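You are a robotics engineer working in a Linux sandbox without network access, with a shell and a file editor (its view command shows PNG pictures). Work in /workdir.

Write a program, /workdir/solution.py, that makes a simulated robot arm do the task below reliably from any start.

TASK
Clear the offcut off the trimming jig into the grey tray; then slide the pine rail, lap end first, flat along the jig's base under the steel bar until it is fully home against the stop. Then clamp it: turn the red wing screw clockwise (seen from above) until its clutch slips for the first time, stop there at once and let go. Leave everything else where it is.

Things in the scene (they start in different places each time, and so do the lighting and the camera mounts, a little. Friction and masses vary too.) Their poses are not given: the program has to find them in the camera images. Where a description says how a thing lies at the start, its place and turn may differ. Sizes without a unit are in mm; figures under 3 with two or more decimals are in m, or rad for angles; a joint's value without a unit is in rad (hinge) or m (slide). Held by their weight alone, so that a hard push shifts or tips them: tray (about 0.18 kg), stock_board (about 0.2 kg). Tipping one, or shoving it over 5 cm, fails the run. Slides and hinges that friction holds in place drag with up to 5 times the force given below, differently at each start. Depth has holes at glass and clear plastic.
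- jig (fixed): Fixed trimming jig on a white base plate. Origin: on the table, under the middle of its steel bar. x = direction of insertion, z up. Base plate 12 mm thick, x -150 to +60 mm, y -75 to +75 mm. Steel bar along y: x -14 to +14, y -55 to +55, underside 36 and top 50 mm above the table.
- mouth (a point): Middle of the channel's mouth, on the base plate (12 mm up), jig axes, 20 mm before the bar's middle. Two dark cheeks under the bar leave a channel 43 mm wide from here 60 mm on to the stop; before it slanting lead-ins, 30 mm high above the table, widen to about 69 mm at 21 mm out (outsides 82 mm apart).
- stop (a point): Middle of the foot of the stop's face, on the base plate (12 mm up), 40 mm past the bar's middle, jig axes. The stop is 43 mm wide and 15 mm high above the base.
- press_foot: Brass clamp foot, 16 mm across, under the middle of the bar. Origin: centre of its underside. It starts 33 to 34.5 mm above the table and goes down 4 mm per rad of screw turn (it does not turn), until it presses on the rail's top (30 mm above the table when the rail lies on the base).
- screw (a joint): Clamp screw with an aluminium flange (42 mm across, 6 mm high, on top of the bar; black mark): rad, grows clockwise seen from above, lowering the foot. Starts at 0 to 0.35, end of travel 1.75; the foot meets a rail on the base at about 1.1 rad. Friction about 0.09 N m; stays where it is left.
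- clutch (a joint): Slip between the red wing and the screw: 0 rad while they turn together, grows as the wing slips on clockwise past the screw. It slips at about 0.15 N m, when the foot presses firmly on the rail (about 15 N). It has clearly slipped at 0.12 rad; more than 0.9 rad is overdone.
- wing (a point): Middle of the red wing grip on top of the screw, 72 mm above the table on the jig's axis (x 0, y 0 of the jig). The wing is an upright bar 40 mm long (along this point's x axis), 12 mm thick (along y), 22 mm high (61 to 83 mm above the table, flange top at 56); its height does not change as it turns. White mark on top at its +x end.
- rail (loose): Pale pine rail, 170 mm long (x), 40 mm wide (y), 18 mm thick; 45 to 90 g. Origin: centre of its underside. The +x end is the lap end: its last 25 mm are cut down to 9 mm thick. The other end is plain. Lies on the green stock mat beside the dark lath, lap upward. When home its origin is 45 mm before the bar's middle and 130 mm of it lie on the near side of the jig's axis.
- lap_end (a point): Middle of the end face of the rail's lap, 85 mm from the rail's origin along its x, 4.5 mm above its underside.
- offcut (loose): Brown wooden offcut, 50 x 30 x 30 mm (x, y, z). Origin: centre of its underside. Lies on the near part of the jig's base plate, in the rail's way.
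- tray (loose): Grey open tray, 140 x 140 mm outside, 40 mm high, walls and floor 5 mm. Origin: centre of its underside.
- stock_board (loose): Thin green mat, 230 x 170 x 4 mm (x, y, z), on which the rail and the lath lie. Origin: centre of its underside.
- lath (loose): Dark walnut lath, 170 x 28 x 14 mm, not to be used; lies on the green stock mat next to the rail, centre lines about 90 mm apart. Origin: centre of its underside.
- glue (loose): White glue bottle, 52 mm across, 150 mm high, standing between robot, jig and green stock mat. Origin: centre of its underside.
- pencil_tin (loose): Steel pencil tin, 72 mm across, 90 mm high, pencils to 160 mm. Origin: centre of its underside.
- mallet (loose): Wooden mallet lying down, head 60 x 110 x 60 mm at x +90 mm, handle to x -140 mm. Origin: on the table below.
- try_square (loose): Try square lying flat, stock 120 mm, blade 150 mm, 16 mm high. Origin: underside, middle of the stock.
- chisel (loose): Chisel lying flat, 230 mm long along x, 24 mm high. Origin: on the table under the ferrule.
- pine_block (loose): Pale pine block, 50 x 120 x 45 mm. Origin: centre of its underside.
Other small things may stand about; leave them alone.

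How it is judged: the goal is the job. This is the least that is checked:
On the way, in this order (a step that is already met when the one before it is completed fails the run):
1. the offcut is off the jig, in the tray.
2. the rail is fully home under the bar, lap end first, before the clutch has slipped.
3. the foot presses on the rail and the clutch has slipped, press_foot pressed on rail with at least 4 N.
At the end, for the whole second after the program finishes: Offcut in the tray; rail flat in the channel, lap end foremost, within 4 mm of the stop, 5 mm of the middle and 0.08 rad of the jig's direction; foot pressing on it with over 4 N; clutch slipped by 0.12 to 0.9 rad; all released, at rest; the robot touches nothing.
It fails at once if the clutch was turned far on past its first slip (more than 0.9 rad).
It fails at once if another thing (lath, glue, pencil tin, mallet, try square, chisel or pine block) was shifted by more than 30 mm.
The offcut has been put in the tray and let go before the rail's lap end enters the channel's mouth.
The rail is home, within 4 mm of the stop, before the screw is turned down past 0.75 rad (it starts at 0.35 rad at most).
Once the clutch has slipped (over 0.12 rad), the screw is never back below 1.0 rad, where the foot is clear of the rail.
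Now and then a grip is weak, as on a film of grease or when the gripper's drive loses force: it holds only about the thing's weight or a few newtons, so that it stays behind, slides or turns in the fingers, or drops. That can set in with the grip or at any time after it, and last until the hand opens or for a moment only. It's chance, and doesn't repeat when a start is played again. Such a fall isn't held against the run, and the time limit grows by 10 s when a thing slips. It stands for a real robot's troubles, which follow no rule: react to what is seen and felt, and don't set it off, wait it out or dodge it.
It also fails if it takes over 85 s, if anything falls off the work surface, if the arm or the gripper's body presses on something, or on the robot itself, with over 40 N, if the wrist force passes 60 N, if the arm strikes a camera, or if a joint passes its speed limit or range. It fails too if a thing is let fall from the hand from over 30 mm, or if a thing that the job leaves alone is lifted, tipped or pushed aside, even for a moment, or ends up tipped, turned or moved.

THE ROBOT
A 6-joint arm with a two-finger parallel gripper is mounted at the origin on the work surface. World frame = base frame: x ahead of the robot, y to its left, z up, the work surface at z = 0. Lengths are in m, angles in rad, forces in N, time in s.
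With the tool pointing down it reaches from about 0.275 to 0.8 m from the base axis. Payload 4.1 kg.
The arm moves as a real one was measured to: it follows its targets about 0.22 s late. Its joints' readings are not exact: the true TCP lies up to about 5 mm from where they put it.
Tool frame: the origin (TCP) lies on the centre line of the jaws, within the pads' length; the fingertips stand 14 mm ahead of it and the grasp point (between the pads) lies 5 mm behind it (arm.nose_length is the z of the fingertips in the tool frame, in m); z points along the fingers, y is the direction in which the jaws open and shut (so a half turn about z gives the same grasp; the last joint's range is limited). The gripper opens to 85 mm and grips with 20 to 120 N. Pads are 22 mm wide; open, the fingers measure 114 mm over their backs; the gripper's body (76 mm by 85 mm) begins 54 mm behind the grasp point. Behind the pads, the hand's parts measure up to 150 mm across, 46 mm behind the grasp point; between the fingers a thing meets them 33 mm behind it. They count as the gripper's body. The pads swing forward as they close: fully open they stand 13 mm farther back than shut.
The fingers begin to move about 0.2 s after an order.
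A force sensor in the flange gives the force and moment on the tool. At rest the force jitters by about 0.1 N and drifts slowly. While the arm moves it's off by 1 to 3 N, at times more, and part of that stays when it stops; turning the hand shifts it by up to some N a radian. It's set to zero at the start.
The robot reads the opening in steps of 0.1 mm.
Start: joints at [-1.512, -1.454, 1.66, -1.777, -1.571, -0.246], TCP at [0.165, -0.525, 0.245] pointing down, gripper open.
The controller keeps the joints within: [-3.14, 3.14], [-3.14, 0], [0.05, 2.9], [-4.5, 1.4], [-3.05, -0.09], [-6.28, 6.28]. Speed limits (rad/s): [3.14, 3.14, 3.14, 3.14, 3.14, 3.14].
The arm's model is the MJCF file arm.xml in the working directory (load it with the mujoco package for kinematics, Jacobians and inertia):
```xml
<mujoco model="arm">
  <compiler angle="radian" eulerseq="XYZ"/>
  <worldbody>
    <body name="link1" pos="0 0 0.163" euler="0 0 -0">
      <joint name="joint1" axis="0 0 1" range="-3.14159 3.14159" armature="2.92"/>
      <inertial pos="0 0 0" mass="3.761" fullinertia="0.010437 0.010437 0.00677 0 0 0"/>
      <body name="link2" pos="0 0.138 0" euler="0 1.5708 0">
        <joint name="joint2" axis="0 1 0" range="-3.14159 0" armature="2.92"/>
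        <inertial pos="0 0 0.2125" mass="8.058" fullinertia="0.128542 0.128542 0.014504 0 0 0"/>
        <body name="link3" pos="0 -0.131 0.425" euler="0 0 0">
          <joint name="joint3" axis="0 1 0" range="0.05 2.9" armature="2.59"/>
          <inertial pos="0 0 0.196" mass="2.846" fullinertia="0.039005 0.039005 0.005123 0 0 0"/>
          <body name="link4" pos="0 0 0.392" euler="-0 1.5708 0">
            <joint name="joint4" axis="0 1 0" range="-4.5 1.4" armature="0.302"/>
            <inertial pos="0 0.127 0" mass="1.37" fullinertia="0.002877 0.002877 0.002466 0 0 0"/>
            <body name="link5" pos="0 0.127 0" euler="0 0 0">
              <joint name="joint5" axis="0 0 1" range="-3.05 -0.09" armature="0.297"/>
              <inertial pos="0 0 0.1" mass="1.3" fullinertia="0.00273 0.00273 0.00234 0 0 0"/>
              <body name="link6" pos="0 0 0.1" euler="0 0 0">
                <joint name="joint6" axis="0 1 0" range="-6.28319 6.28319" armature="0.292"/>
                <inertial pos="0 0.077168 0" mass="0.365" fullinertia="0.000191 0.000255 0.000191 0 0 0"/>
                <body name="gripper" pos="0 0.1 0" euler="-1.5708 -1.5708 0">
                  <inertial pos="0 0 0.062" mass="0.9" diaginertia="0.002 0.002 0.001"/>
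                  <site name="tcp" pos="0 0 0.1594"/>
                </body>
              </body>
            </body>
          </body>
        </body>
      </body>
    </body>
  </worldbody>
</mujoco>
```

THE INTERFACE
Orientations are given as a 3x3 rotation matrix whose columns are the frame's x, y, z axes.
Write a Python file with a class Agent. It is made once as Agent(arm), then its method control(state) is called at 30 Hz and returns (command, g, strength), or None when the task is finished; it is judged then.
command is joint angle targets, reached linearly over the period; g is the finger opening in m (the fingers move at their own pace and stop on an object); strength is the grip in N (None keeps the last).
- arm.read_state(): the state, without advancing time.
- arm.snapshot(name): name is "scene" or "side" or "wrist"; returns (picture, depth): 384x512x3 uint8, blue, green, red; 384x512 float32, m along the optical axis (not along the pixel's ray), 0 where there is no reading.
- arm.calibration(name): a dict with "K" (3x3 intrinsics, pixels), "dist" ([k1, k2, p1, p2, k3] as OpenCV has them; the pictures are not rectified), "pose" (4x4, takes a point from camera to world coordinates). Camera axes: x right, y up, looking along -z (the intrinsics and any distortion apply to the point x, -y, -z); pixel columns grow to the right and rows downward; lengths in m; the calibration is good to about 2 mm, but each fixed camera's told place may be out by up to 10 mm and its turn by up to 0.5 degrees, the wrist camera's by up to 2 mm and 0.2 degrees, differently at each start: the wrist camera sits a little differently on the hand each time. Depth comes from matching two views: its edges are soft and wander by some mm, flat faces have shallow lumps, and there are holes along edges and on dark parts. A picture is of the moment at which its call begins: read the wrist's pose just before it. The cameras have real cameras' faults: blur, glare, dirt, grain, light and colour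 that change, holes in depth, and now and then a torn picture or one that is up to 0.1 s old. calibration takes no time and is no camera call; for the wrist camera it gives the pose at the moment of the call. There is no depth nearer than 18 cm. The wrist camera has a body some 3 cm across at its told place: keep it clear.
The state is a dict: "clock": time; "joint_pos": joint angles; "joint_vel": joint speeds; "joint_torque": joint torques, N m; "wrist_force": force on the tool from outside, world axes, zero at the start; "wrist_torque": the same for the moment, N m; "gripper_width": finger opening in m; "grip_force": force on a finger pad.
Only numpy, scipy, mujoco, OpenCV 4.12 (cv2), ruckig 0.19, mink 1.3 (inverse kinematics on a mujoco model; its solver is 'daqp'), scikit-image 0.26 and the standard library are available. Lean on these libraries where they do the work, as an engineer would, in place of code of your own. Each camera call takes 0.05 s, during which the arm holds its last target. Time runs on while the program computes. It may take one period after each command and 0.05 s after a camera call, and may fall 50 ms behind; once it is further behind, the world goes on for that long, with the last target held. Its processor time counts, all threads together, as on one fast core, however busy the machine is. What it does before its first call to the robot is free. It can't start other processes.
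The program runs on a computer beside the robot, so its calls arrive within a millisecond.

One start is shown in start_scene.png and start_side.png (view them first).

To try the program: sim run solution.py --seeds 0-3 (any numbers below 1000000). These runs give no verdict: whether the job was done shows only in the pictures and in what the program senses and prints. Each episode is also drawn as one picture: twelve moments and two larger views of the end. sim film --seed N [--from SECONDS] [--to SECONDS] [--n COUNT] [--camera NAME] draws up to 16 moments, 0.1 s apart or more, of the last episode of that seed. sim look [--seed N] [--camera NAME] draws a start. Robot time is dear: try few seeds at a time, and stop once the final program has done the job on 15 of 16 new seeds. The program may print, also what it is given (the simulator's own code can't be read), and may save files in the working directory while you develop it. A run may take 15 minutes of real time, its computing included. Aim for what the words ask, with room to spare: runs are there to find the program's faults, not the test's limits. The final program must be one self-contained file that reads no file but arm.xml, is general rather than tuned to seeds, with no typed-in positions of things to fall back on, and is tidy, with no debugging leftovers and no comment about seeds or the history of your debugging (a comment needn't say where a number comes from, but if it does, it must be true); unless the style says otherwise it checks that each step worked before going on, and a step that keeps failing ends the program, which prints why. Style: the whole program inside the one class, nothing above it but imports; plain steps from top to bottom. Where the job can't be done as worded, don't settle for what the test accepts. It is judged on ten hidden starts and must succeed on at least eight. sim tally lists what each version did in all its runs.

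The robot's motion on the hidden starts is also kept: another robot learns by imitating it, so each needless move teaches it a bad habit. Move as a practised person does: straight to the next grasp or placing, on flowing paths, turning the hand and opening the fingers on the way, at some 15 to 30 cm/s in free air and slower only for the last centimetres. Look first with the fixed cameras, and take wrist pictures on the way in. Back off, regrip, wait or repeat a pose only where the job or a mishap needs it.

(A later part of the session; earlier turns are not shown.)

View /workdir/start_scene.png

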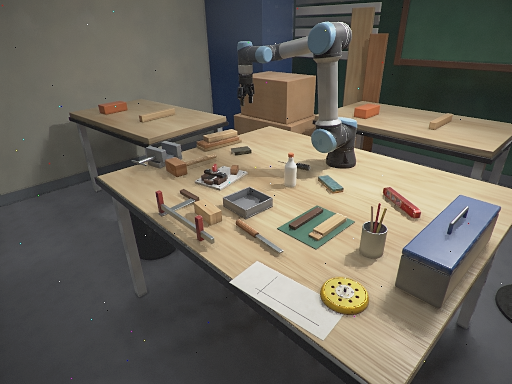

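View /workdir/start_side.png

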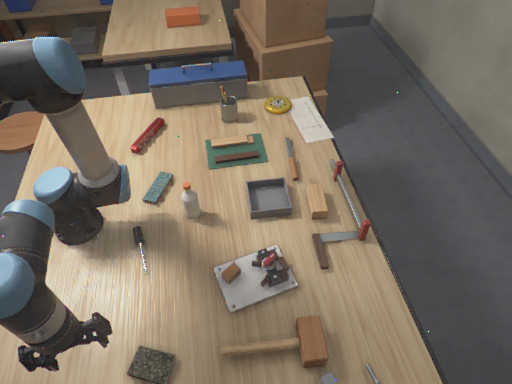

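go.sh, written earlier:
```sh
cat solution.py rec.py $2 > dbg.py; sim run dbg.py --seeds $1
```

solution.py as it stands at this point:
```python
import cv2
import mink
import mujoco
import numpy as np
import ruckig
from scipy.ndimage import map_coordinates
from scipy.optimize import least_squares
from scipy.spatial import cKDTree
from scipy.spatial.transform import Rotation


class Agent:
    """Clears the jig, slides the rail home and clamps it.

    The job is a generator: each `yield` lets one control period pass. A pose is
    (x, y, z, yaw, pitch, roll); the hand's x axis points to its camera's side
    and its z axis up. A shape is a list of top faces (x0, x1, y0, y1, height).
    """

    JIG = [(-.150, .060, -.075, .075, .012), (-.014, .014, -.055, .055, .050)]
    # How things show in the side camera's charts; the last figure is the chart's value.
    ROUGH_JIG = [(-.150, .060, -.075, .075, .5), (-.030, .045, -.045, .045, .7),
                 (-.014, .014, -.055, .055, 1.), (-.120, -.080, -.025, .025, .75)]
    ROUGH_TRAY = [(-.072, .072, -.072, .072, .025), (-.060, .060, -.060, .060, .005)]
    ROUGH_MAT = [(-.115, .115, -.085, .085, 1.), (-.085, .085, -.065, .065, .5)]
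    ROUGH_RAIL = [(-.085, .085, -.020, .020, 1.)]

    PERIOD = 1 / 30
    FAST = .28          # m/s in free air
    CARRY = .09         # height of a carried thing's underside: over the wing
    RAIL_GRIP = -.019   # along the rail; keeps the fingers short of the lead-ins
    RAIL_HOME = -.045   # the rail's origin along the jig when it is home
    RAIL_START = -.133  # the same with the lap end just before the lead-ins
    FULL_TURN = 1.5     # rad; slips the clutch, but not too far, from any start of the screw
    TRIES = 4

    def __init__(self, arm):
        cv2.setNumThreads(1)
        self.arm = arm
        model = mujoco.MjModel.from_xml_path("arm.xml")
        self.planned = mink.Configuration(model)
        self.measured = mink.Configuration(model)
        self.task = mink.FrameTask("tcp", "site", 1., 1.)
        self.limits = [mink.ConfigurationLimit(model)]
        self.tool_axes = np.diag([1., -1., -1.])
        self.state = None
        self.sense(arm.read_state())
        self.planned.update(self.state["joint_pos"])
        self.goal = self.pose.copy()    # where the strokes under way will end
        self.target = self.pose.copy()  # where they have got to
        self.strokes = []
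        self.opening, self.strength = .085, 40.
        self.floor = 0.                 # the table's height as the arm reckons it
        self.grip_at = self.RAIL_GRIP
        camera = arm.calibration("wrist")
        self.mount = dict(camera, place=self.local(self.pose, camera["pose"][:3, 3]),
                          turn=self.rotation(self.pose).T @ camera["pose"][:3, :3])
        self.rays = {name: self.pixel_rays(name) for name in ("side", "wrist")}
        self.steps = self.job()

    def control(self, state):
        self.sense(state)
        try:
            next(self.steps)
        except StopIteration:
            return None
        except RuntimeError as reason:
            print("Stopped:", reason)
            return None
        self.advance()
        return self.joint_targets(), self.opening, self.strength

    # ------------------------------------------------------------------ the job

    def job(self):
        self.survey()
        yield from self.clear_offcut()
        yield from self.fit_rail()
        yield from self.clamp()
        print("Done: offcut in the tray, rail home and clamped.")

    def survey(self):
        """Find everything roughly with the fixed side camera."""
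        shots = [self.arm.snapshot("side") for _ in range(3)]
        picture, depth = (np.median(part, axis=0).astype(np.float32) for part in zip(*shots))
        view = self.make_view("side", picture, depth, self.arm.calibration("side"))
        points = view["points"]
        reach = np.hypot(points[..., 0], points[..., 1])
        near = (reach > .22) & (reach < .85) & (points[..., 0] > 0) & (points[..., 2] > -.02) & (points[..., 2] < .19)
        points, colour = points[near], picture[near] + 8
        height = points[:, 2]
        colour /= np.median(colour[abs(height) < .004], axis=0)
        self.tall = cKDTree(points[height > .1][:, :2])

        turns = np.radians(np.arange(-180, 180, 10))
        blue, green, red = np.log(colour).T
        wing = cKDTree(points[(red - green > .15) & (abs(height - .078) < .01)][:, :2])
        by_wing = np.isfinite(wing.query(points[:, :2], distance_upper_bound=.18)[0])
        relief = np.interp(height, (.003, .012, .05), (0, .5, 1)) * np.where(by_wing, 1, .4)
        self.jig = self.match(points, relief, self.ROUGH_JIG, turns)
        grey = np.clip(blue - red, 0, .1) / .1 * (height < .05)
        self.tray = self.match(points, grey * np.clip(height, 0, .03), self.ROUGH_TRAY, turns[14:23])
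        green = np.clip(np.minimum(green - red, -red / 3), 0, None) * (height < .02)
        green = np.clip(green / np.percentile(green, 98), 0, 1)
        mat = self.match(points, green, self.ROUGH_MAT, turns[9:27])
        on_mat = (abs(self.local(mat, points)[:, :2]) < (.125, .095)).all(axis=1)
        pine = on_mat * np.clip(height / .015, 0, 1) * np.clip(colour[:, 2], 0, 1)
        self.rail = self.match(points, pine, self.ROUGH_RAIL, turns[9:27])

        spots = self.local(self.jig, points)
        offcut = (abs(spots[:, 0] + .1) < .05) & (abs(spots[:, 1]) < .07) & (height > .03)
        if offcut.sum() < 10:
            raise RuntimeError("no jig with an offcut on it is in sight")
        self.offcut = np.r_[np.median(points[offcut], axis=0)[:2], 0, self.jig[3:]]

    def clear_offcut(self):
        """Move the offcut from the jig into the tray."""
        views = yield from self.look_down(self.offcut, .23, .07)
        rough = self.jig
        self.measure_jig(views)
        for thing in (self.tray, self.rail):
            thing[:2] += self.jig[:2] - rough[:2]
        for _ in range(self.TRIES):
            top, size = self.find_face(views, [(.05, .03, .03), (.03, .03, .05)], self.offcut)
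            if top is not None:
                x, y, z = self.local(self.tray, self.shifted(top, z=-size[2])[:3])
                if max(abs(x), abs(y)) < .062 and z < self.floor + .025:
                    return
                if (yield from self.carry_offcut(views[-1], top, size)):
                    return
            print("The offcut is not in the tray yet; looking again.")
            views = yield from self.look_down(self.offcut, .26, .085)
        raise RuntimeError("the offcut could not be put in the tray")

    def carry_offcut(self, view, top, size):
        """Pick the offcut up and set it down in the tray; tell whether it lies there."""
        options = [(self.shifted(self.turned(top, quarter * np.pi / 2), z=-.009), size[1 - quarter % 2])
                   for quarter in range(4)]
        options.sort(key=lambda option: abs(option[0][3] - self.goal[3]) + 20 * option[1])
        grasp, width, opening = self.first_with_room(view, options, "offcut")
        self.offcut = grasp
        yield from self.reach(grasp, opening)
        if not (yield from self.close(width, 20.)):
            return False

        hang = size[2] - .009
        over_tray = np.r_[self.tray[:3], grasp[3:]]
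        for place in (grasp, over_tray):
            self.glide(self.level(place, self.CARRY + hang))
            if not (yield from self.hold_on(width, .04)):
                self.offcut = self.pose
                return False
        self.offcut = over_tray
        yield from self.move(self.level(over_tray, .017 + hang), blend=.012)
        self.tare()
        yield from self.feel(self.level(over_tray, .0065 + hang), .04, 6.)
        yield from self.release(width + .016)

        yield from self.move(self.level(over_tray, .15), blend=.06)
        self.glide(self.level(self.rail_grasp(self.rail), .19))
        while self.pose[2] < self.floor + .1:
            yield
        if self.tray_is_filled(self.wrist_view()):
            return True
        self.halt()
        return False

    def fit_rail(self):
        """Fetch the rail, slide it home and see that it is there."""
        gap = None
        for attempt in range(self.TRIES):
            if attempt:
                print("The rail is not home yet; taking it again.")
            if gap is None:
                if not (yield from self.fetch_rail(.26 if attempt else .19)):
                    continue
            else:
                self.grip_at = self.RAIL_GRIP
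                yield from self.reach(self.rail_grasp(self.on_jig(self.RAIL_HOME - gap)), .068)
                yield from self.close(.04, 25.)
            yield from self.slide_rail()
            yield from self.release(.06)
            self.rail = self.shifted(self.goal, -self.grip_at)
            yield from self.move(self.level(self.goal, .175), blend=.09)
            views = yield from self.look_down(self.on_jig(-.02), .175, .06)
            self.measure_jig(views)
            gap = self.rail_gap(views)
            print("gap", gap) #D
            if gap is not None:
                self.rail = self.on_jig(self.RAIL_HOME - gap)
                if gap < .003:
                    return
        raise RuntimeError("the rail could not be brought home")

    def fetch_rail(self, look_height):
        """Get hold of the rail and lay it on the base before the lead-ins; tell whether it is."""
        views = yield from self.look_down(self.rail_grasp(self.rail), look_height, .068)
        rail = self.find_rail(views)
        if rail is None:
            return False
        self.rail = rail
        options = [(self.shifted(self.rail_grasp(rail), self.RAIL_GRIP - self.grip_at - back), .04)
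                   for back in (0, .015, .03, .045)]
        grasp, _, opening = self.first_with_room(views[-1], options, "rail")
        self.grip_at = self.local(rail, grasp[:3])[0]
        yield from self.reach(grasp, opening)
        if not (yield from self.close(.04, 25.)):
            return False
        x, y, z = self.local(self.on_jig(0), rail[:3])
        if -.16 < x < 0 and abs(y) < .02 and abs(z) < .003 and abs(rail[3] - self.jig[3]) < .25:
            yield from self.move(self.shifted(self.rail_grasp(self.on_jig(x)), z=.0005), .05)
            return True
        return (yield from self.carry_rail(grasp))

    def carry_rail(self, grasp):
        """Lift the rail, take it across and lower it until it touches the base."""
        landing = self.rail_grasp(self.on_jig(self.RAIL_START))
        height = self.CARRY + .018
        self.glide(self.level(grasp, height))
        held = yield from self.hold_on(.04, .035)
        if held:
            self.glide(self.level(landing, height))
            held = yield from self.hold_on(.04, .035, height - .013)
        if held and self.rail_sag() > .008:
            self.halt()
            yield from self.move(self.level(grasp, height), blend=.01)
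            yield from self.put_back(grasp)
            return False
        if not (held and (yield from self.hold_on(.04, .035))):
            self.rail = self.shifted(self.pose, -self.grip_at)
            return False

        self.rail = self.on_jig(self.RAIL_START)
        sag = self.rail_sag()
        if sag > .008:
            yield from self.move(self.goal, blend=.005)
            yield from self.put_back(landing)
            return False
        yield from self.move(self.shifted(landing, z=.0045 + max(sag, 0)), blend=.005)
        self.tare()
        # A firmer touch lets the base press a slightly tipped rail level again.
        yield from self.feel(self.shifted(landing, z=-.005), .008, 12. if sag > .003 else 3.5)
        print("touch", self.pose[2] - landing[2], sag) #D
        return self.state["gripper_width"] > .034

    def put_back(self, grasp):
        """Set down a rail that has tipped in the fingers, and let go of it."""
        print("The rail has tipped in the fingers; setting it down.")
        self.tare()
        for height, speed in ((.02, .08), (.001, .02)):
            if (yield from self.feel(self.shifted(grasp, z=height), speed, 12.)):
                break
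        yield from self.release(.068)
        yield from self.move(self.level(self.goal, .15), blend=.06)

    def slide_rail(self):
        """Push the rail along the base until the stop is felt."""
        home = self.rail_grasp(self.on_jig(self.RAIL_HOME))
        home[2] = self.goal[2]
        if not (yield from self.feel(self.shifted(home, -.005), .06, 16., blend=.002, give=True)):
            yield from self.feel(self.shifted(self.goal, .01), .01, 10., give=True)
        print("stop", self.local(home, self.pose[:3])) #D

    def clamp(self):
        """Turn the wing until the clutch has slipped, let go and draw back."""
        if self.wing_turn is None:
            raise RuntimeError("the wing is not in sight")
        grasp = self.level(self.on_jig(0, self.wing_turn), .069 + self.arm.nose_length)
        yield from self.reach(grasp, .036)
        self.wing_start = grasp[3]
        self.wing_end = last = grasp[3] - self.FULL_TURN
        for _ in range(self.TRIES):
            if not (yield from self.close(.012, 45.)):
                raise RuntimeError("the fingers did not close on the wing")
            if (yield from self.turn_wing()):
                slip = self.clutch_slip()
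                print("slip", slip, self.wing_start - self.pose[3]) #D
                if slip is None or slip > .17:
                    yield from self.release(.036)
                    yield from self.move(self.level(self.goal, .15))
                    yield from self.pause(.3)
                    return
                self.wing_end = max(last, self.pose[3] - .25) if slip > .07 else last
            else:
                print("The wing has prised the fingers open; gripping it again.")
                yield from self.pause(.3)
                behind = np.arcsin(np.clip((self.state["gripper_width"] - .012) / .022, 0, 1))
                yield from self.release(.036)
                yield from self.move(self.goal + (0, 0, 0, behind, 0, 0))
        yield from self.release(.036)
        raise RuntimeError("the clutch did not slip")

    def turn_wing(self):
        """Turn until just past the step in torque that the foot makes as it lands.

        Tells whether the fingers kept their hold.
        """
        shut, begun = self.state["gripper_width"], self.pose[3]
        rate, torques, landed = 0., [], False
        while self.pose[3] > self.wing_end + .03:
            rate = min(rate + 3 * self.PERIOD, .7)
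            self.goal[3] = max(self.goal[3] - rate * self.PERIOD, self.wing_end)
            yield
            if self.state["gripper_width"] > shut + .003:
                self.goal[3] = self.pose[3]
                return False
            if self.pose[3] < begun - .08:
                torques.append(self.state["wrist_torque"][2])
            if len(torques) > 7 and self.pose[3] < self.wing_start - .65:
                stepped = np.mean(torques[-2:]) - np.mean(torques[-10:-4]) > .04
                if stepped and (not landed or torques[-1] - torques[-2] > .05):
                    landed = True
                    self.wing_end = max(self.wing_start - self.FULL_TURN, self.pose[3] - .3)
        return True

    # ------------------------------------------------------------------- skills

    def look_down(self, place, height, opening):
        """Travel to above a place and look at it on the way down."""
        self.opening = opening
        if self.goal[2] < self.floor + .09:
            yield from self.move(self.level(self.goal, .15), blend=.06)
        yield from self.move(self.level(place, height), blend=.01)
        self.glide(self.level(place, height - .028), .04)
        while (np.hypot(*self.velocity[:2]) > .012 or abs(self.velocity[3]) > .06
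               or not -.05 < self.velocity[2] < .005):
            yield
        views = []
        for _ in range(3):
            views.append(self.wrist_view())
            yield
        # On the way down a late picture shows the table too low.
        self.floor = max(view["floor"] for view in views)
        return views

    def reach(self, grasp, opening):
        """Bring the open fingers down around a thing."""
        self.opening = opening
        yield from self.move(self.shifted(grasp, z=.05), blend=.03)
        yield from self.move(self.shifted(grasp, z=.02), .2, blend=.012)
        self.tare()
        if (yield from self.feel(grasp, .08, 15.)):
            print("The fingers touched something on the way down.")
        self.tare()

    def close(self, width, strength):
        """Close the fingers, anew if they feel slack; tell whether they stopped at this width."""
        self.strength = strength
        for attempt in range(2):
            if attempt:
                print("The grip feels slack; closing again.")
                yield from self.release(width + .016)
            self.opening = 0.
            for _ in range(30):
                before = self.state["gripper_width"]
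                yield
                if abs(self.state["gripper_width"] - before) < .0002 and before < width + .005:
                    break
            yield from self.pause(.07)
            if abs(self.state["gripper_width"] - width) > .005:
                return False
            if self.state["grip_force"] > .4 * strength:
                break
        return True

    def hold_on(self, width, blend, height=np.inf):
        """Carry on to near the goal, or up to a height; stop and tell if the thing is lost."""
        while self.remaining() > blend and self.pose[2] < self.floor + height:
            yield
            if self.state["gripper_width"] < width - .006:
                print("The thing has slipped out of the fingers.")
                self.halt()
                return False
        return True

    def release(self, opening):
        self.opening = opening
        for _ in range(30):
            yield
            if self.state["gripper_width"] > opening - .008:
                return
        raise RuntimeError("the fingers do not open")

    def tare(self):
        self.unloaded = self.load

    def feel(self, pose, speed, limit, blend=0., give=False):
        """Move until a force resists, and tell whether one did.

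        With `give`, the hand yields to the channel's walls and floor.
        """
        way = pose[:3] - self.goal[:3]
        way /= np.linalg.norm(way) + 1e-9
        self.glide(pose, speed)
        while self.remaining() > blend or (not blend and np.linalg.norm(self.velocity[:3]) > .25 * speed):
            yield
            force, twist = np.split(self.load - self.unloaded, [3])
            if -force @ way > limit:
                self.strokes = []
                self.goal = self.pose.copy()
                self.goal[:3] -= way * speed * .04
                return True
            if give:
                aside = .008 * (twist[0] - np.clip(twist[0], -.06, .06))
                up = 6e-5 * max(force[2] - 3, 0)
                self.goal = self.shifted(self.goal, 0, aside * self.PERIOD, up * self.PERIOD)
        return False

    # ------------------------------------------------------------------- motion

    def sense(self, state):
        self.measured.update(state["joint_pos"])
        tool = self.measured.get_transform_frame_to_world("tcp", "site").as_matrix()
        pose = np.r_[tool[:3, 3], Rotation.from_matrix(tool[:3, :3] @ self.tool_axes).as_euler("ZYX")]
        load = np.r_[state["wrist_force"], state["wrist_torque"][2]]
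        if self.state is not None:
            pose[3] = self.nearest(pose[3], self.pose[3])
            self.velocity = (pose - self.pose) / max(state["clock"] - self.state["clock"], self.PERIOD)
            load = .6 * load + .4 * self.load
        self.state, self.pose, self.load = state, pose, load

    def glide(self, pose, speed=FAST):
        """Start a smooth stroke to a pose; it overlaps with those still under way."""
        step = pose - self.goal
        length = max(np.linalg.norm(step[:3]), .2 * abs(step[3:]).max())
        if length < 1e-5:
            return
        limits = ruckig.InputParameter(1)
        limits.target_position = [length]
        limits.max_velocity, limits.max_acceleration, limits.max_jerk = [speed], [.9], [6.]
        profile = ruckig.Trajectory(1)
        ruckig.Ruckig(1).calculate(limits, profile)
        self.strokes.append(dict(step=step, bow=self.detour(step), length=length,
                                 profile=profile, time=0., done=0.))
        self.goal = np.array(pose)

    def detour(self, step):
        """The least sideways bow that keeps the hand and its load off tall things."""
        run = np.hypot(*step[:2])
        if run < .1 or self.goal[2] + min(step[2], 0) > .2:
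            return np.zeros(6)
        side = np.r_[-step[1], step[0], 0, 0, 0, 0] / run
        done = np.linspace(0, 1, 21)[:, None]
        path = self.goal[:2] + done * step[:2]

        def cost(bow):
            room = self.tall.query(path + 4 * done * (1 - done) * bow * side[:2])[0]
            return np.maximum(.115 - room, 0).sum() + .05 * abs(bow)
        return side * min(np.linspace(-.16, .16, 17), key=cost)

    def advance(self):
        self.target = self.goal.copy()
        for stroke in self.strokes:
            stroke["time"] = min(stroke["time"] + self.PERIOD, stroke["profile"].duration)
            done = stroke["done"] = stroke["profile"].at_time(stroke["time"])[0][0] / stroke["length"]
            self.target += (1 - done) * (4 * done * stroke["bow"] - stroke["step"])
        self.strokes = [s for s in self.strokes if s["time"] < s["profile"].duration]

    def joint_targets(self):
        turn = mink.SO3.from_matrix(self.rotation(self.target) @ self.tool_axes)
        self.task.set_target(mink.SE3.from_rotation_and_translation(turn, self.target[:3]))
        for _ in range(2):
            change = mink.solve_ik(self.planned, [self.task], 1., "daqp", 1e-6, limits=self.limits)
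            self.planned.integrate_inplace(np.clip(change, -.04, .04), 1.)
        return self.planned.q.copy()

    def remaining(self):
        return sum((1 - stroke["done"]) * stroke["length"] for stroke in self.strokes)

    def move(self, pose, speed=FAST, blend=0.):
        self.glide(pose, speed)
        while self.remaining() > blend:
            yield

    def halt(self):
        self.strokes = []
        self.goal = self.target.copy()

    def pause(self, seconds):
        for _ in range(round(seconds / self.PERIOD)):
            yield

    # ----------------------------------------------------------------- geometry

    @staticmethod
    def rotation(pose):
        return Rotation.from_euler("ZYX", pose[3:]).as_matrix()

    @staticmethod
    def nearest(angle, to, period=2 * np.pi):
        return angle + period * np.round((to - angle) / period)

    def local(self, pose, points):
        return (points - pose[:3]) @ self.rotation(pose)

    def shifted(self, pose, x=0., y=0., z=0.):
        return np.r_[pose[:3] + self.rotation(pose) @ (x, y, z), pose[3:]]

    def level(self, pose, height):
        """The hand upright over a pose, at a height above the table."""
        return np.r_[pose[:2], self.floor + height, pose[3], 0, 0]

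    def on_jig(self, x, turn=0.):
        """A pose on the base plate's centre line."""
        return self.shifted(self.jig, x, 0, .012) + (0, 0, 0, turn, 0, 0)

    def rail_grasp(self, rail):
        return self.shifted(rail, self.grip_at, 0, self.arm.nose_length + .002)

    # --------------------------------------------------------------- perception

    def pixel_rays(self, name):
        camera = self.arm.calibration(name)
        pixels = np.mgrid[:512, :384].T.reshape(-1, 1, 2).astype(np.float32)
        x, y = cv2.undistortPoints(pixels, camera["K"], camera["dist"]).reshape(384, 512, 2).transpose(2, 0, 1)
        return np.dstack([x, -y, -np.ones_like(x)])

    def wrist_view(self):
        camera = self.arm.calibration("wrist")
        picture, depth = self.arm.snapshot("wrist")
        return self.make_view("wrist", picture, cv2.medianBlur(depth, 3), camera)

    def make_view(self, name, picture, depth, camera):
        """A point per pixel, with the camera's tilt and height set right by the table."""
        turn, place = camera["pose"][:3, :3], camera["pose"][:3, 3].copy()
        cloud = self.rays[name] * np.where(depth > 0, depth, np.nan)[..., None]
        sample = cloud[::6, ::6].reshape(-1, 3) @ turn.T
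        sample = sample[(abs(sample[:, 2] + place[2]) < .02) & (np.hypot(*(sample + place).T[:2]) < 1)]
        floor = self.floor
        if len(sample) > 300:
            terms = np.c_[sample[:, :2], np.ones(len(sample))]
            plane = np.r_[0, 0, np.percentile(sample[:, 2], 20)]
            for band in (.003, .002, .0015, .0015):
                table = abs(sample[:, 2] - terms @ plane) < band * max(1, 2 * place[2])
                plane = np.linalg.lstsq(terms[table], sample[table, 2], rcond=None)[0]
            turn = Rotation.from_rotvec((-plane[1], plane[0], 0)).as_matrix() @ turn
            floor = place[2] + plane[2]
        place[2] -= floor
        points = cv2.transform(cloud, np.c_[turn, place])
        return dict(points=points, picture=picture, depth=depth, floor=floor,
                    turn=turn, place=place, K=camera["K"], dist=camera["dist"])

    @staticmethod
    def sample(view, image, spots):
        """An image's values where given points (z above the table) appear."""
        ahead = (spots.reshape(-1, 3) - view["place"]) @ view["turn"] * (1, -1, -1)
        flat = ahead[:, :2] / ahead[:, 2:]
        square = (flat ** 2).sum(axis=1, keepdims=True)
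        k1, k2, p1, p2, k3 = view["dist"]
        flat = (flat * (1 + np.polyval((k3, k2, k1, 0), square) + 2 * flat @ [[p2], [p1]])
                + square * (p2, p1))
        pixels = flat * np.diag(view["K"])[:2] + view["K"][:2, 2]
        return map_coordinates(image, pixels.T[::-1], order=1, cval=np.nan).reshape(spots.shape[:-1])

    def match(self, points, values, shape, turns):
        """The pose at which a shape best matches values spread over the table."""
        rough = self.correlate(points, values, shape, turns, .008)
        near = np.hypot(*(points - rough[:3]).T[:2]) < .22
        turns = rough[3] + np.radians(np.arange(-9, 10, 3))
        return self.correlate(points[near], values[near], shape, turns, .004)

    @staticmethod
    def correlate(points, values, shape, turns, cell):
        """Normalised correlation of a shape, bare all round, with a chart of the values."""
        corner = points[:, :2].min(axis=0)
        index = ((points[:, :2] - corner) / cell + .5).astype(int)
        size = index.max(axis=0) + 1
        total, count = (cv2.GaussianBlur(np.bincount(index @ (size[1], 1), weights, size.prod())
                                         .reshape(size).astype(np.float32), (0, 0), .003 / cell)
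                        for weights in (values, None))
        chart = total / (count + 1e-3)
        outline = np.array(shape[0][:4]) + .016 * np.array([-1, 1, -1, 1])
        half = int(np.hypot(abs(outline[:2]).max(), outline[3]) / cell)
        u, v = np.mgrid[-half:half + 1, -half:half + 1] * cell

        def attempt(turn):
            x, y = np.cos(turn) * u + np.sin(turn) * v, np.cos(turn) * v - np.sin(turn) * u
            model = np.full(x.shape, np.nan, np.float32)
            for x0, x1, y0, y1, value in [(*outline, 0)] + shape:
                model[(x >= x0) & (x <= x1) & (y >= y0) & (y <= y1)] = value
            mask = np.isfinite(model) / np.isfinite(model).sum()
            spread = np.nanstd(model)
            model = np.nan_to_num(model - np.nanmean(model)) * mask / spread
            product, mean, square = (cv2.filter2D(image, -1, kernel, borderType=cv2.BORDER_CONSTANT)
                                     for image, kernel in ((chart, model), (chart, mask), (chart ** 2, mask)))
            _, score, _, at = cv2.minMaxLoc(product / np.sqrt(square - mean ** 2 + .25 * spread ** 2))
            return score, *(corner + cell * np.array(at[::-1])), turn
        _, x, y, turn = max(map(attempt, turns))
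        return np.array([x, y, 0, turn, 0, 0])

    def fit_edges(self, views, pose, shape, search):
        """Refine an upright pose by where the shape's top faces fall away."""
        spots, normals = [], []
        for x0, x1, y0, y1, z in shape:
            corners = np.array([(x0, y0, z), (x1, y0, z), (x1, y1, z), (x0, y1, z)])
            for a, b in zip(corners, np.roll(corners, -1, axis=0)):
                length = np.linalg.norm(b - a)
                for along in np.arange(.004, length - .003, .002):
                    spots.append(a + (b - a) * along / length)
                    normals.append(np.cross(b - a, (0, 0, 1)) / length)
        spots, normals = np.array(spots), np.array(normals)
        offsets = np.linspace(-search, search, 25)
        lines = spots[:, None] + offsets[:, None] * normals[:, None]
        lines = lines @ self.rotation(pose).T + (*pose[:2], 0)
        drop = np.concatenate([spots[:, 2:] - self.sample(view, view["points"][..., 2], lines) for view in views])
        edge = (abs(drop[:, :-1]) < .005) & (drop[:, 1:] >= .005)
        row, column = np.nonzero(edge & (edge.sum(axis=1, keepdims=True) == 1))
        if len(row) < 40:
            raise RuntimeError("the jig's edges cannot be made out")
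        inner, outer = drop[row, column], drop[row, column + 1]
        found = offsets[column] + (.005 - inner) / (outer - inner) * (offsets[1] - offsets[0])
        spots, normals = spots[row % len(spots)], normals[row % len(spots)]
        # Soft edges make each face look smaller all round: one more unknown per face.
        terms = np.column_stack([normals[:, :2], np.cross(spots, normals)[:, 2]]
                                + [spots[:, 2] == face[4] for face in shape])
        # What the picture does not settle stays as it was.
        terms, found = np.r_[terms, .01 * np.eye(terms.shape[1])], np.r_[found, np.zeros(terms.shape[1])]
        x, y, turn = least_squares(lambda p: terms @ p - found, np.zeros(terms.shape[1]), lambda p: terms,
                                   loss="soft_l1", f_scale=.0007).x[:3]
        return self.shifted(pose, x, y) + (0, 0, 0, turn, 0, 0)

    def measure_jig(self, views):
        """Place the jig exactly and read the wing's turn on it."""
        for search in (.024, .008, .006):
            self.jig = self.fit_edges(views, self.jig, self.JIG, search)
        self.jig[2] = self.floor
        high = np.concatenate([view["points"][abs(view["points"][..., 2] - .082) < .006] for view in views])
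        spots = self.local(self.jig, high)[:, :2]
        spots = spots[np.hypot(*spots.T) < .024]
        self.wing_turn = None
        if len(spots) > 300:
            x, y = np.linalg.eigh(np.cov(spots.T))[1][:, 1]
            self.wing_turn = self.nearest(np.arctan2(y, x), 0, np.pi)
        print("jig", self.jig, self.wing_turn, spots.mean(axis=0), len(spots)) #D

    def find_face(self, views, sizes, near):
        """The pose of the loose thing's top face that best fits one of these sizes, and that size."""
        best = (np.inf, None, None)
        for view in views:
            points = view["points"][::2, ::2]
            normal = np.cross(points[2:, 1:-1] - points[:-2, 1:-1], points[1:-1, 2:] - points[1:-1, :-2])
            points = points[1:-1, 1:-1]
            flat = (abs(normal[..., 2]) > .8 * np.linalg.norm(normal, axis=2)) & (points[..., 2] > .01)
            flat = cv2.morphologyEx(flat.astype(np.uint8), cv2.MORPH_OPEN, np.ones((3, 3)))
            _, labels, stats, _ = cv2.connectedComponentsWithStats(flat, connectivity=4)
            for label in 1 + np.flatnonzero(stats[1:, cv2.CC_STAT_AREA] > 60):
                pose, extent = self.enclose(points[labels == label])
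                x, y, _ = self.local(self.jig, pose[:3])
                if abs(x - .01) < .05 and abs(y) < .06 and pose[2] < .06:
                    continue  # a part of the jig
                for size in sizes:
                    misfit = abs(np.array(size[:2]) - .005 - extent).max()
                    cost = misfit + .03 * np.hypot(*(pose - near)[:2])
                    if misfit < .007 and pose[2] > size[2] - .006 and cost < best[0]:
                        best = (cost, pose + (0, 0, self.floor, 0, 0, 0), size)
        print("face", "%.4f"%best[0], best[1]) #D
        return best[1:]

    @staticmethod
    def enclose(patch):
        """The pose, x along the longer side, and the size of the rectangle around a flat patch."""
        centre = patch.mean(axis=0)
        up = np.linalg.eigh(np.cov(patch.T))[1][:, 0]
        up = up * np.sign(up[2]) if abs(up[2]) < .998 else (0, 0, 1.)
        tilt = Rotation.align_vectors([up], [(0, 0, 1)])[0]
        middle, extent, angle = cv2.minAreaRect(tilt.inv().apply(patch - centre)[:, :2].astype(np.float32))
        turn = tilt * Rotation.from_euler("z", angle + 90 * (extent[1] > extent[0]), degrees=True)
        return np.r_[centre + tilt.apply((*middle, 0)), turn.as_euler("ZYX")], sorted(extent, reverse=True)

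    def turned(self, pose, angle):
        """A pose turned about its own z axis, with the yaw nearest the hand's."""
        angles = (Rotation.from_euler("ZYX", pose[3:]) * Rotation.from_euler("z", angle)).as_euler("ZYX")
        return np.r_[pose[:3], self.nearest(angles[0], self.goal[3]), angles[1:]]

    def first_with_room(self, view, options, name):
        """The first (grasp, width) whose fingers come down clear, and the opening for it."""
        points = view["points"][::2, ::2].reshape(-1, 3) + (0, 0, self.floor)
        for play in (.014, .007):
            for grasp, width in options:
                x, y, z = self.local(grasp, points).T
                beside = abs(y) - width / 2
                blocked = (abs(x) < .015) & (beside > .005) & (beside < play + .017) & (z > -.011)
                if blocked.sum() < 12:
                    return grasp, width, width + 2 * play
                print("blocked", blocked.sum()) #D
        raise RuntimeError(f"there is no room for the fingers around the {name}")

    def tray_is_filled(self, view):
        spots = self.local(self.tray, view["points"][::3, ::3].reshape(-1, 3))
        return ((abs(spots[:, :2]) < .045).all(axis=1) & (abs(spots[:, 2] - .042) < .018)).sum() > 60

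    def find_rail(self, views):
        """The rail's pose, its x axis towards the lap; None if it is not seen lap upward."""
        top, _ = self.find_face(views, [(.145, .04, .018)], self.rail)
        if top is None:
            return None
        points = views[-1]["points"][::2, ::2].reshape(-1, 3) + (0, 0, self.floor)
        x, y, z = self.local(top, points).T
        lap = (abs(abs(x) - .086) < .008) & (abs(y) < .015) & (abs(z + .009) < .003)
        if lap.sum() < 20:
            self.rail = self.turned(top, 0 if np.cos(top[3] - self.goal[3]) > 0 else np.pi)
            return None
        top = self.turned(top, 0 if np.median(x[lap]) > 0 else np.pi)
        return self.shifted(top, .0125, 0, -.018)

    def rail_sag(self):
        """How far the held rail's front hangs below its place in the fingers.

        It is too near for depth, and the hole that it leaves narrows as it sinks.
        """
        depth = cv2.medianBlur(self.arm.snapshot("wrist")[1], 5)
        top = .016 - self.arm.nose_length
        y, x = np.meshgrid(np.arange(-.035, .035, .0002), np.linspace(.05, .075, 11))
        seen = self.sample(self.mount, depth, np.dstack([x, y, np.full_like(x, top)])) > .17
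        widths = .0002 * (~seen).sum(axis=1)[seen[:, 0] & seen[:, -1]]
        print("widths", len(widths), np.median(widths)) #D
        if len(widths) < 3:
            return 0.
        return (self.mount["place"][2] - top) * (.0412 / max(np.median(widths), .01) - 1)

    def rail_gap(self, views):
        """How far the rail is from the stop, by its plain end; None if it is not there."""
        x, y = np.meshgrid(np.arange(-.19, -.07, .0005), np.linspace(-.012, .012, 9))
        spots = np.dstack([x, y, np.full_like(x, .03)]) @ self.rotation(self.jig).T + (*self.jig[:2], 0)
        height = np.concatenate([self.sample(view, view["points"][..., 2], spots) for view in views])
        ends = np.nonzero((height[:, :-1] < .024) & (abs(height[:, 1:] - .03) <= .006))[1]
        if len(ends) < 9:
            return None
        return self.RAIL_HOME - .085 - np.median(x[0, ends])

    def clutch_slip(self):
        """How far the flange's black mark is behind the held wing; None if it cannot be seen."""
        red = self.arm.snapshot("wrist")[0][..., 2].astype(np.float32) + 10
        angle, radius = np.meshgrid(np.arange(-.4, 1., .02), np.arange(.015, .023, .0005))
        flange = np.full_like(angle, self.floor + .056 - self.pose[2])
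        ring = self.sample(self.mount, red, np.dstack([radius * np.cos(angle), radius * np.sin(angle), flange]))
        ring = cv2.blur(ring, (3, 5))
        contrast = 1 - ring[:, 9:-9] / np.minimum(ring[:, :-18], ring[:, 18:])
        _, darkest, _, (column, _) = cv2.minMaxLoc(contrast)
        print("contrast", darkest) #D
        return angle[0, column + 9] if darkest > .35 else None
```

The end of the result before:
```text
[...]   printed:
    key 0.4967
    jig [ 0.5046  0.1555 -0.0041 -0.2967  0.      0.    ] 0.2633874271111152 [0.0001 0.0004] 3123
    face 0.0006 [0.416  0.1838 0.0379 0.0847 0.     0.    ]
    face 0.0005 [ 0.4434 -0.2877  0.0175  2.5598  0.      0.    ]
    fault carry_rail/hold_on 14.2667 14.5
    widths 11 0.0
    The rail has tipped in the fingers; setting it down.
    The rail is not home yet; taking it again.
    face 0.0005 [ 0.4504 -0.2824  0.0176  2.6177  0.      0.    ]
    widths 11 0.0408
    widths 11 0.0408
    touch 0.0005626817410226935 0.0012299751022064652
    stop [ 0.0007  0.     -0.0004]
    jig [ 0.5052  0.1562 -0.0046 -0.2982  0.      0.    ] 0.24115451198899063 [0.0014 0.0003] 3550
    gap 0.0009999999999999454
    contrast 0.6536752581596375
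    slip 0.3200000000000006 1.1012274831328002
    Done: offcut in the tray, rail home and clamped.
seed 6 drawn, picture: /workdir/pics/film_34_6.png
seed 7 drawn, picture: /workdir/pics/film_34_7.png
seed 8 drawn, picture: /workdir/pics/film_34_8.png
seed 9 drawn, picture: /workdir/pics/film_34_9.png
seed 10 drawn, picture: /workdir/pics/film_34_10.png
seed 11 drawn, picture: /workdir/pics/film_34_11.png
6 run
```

```bash
cd /workdir; python pl.py 0.5053 24 33; python - <<'E'
s=open('solution.py').read()
def cut(a,b,new):
    global s
    i=s.index(a);j=s.index(b,i) if b else len(s);s=s[:i]+new+s[j:]
def rep(a,b):
    global s
    assert a in s,a; s=s.replace(a,b)
cut("        for place in (grasp, over_tray):","        self.tare()\n        yield from self.feel(self.level(over_tray",'''        for place, height, blend in ((grasp, self.CARRY, .04), (over_tray, self.CARRY, .04), (over_tray, .017, .012)):
            if not (yield from self.carry(self.level(place, height + hang), blend)):
                self.offcut = self.pose
                return False
        self.offcut = over_tray
''')
cut("    def carry_rail","    def slide_rail",'''    def carry_rail(self, grasp):
        """Lift the rail, take it across and lower it until it touches the base."""
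        landing = self.rail_grasp(self.on_jig(self.RAIL_START))
        lifted, across = (self.level(place, self.CARRY + .018) for place in (grasp, landing))
        held = (yield from self.carry(lifted, .035)) and (yield from self.carry(across, .035, lifted[2] - .013))
        if held and self.rail_sag() > .008:
            self.halt()
            return (yield from self.put_back(grasp))
        if held and (yield from self.carry(across, .035)):
            sag = self.rail_sag()
            if sag > .008:
                return (yield from self.put_back(landing))
            if (yield from self.carry(self.shifted(landing, z=.0045 + max(sag, 0)), .005)):
                # A firmer touch lets the base press a slightly tipped rail level again.
                self.tare()
                yield from self.feel(self.shifted(landing, z=-.005), .008, 12. if sag > .003 else 3.5)
                print("touch", self.pose[2] - landing[2], sag) #D
        self.rail = self.shifted(self.pose, -self.grip_at)
        return not self.hand_is_empty()

    def put_back(self, grasp):
        """Set down a rail that has tipped in the fingers, and let go of it."""
        print("The rail has tipped in the fingers; setting it down.")
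        if (yield from self.carry(self.level(grasp, self.CARRY + .018), .002)):
            self.tare()
            if not (yield from self.feel(self.shifted(grasp, z=.02), .06, 12., blend=.003)):
                yield from self.feel(self.shifted(grasp, z=.001), .02, 12.)
        self.rail = self.shifted(self.pose, -self.grip_at)
        yield from self.release(.068)
        return False

''')
cut("    def hold_on","    def release",'''    def hand_is_empty(self):
        """Whether the fingers have closed on nothing since they took hold."""
        return self.opening == 0 and self.state["gripper_width"] < self.held_width - .006

    def carry(self, pose, blend, height=np.inf):
        """Move with a load to near a pose, or up to a height; stop and tell if the load is lost."""
        self.glide(pose)
        while self.remaining() > blend and self.pose[2] < height:
            yield
            if self.hand_is_empty():
                print("The load has slipped out of the fingers.")
                self.halt()
                return False
        return True

''')
rep("        self.strength = strength\n        for attempt","        self.held_width, self.strength = width, strength\n        for attempt")
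rep("            if -force @ way > limit:","            if -force @ way > limit or self.hand_is_empty():")
rep('"""Move until a force resists, and tell whether one did.','"""Move until a force resists or the load is lost, and tell whether the move was cut short.')
rep('''        self.strokes = []
        self.goal = self.target.copy()
''','''        """Give up the strokes under way, and sink no further."""
        self.strokes = []
        self.goal = self.target.copy()
        self.goal[2] = max(self.target[2], self.pose[2])
''')
open('solution.py','w').write(s)
E
cat > fault.py <<'E'

_B=Agent
FAULTS={'0.4870':[('carry_rail/carry','tray',.05,.1)],
 '0.4691':[('carry_rail/carry','tray',.05,.1)],
 '0.5020':[('carry_rail/carry',.45,.0404,.13)],
 '0.5009':[('carry_rail/carry',1.3,.0404,.13)],
 '0.5053':[('carry_offcut/carry',.6,.06,.1),('carry_rail/carry','tray2',.05,.1)],
 '0.4967':[('carry_offcut/carry',1.3,.06,.1),('carry_rail/carry',.9,.0402,99)]}
class Agent(_B):
    t0=None;t1=None
    def hook(s,r):
        F=FAULTS.get(s.key)
        if not F: return r
        w,dt,g,dur=F[0];t=s.state['clock']
        if s.t0 is None and w in s.where: s.t0=t
        if s.t0 is not None and s.t1 is None:
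            if (abs(s.pose[1]-s.tray[1])<(.09 if dt=='tray' else .15) if isinstance(dt,str) else t>=s.t0+dt): s.t1=t
        if s.t1 is not None:
            if t>s.t1+dur or r[1]>0: F.pop(0); print('fault',w,s.t1,t); s.t0=s.t1=None
            else: return r[0],g,r[2]
        return r
E
sh go.sh 6-11 fault.py | grep -v '^    jig\|contrast'
```

View /workdir/a.png

```text
seed 6: ran (33.73 s, 0.33 s of it while the program computed)
  peaks (forces smoothed over 0.04 s; joint_speed as a share of its limit): {'wrist_N': 18.71, 'joint_speed': 0.45}
  printed:
    key 0.4870
    face 0.0004 [0.3912 0.1993 0.0403 1.3956 0.     0.    ]
    face 0.0007 [ 0.5796 -0.1909  0.0193  0.0869  0.      0.    ]
    widths 11 0.040600000000000004
    fault carry_rail/carry 15.2833 15.4167
    The load has slipped out of the fingers.
    The rail is not home yet; taking it again.
    face 0.0018 [ 0.5081  0.0152  0.0366  0.0473 -0.2831  0.0109]
    widths 9 0.041
    widths 2 0.0411
    touch 0.0004834330543537768 0.0
    stop [ 0.002   0.     -0.0004]
    gap 0.0004999999999999449
    slip 0.2800000000000006 1.2881064911937223
    Done: offcut in the tray, rail home and clamped.
seed 7: ran (36.78 s, 0.37 s of it while the program computed)
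  peaks (forces smoothed over 0.04 s; joint_speed as a share of its limit): {'wrist_N': 15.58, 'joint_speed': 0.52}
  printed:
    key 0.4691
    face 0.0020 [ 0.4416 -0.317   0.0384  2.131   0.      0.    ]
    The load has slipped out of the fingers.
    The offcut is not in the tray yet; looking again.
    face 0.0016 [ 0.4429 -0.3166  0.0383  2.1376  0.      0.    ]
    face 0.0006 [0.4956 0.1562 0.0187 0.3548 0.     0.    ]
    widths 11 0.041
    fault carry_rail/carry 18.3 18.4333
    The load has slipped out of the fingers.
    The rail is not home yet; taking it again.
    face 0.0029 [ 0.4733 -0.0199  0.0364  0.3907 -0.2568 -0.1989]
    widths 11 0.0412
    widths 11 0.0412
    touch -7.386232625853154e-05 0.0
    stop [ 0.0026  0.0001 -0.0003]
    gap 0.0009999999999999454
    slip 0.38000000000000067 1.1719849034512977
    Done: offcut in the tray, rail home and clamped.
seed 8: ran (34.58 s, 0.38 s of it while the program computed)
  peaks (forces smoothed over 0.04 s; joint_speed as a share of its limit): {'wrist_N': 18.02, 'joint_speed': 0.41}
  printed:
    key 0.5020
    face 0.0010 [0.4675 0.1766 0.0371 2.6144 0.     0.    ]
    face 0.0010 [ 0.4625 -0.3334  0.017   2.7853  0.      0.    ]
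    fault carry_rail/carry 14.6167 14.75
    widths 11 0.0
    The rail has tipped in the fingers; setting it down.
    The load has slipped out of the fingers.
    The rail is not home yet; taking it again.
    face 0.0011 [ 0.4651 -0.3368  0.0167  2.8888  0.      0.    ]
    widths 11 0.0414
    widths 11 0.0414
    touch 0.0005751720136430161 -0.0006060836590442101
    stop [-0.0002  0.0001 -0.0004]
    gap 0.0014999999999999458
    slip 0.34000000000000064 1.3588479292104976
    Done: offcut in the tray, rail home and clamped.
seed 9: ran (19.18 s, 0.32 s of it while the program computed)
  peaks (forces smoothed over 0.04 s; joint_speed as a share of its limit): {'wrist_N': 2.05, 'joint_speed': 0.2}
  printed:
    key 0.5009
    face 0.0006 [ 0.4945 -0.26    0.0385  3.0225  0.      0.    ]
    face 0.0004 [0.5808 0.2884 0.0179 0.1968 0.     0.    ]
    widths 9 0.0408
    fault carry_rail/carry 14.1333 14.2667
    The load has slipped out of the fingers.
    The rail is not home yet; taking it again.
    face inf None
    The rail is not home yet; taking it again.
    face inf None
    The rail is not home yet; taking it again.
    face inf None
    Stopped: the rail could not be brought home
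seed 10: ran (22.92 s, 0.37 s of it while the program computed)
  peaks (forces smoothed over 0.04 s; joint_speed as a share of its limit): {'wrist_N': 2.6, 'joint_speed': 0.28}
  printed:
    key 0.5053
    face 0.0005 [ 0.469  -0.2432  0.0383  2.5592  0.      0.    ]
    The load has slipped out of the fingers.
    The offcut is not in the tray yet; looking again.
    fault carry_offcut/carry 5.7333 5.7333
    face 0.0016 [ 0.4694 -0.2432  0.0382  2.5588  0.      0.    ]
    face 0.0005 [0.5033 0.1788 0.0181 3.1321 0.     0.    ]
    widths 11 0.040600000000000004
    fault carry_rail/carry 17.8 17.9333
    The load has slipped out of the fingers.
    The rail is not home yet; taking it again.
    face inf None
    The rail is not home yet; taking it again.
    face inf None
    The rail is not home yet; taking it again.
    face inf None
    Stopped: the rail could not be brought home
seed 11: ran (30.0 s, 0.4 s of it while the program computed)
  peaks (forces smoothed over 0.04 s; joint_speed as a share of its limit): {'wrist_N': 4.99, 'joint_speed': 0.42}
  printed:
    key 0.4967
    face 0.0005 [0.416  0.1835 0.038  0.1312 0.     0.    ]
    fault carry_offcut/carry 7.6667 7.7667
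    The load has slipped out of the fingers.
    The offcut is not in the tray yet; looking again.
    face 0.0024 [ 0.5206 -0.0228  0.0254  3.0248  0.      0.    ]
    blocked 61
    face 0.0010 [ 0.4441 -0.2868  0.0175  2.565   0.      0.    ]
    widths 11 0.0412
    widths 10 0.0
    The rail has tipped in the fingers; setting it down.
    fault carry_rail/carry 20.5667 24.7167
    The rail is not home yet; taking it again.
    face inf None
    The rail is not home yet; taking it again.
    face inf None
    The rail is not home yet; taking it again.
    face inf None
    Stopped: the rail could not be brought home
seed 6 drawn, picture: /workdir/pics/film_40_6.png
seed 7 drawn, picture: /workdir/pics/film_40_7.png
seed 8 drawn, picture: /workdir/pics/film_40_8.png
seed 9 drawn, picture: /workdir/pics/film_40_9.png
seed 10 drawn, picture: /workdir/pics/film_40_10.png
seed 11 drawn, picture: /workdir/pics/film_40_11.png
6 run
```

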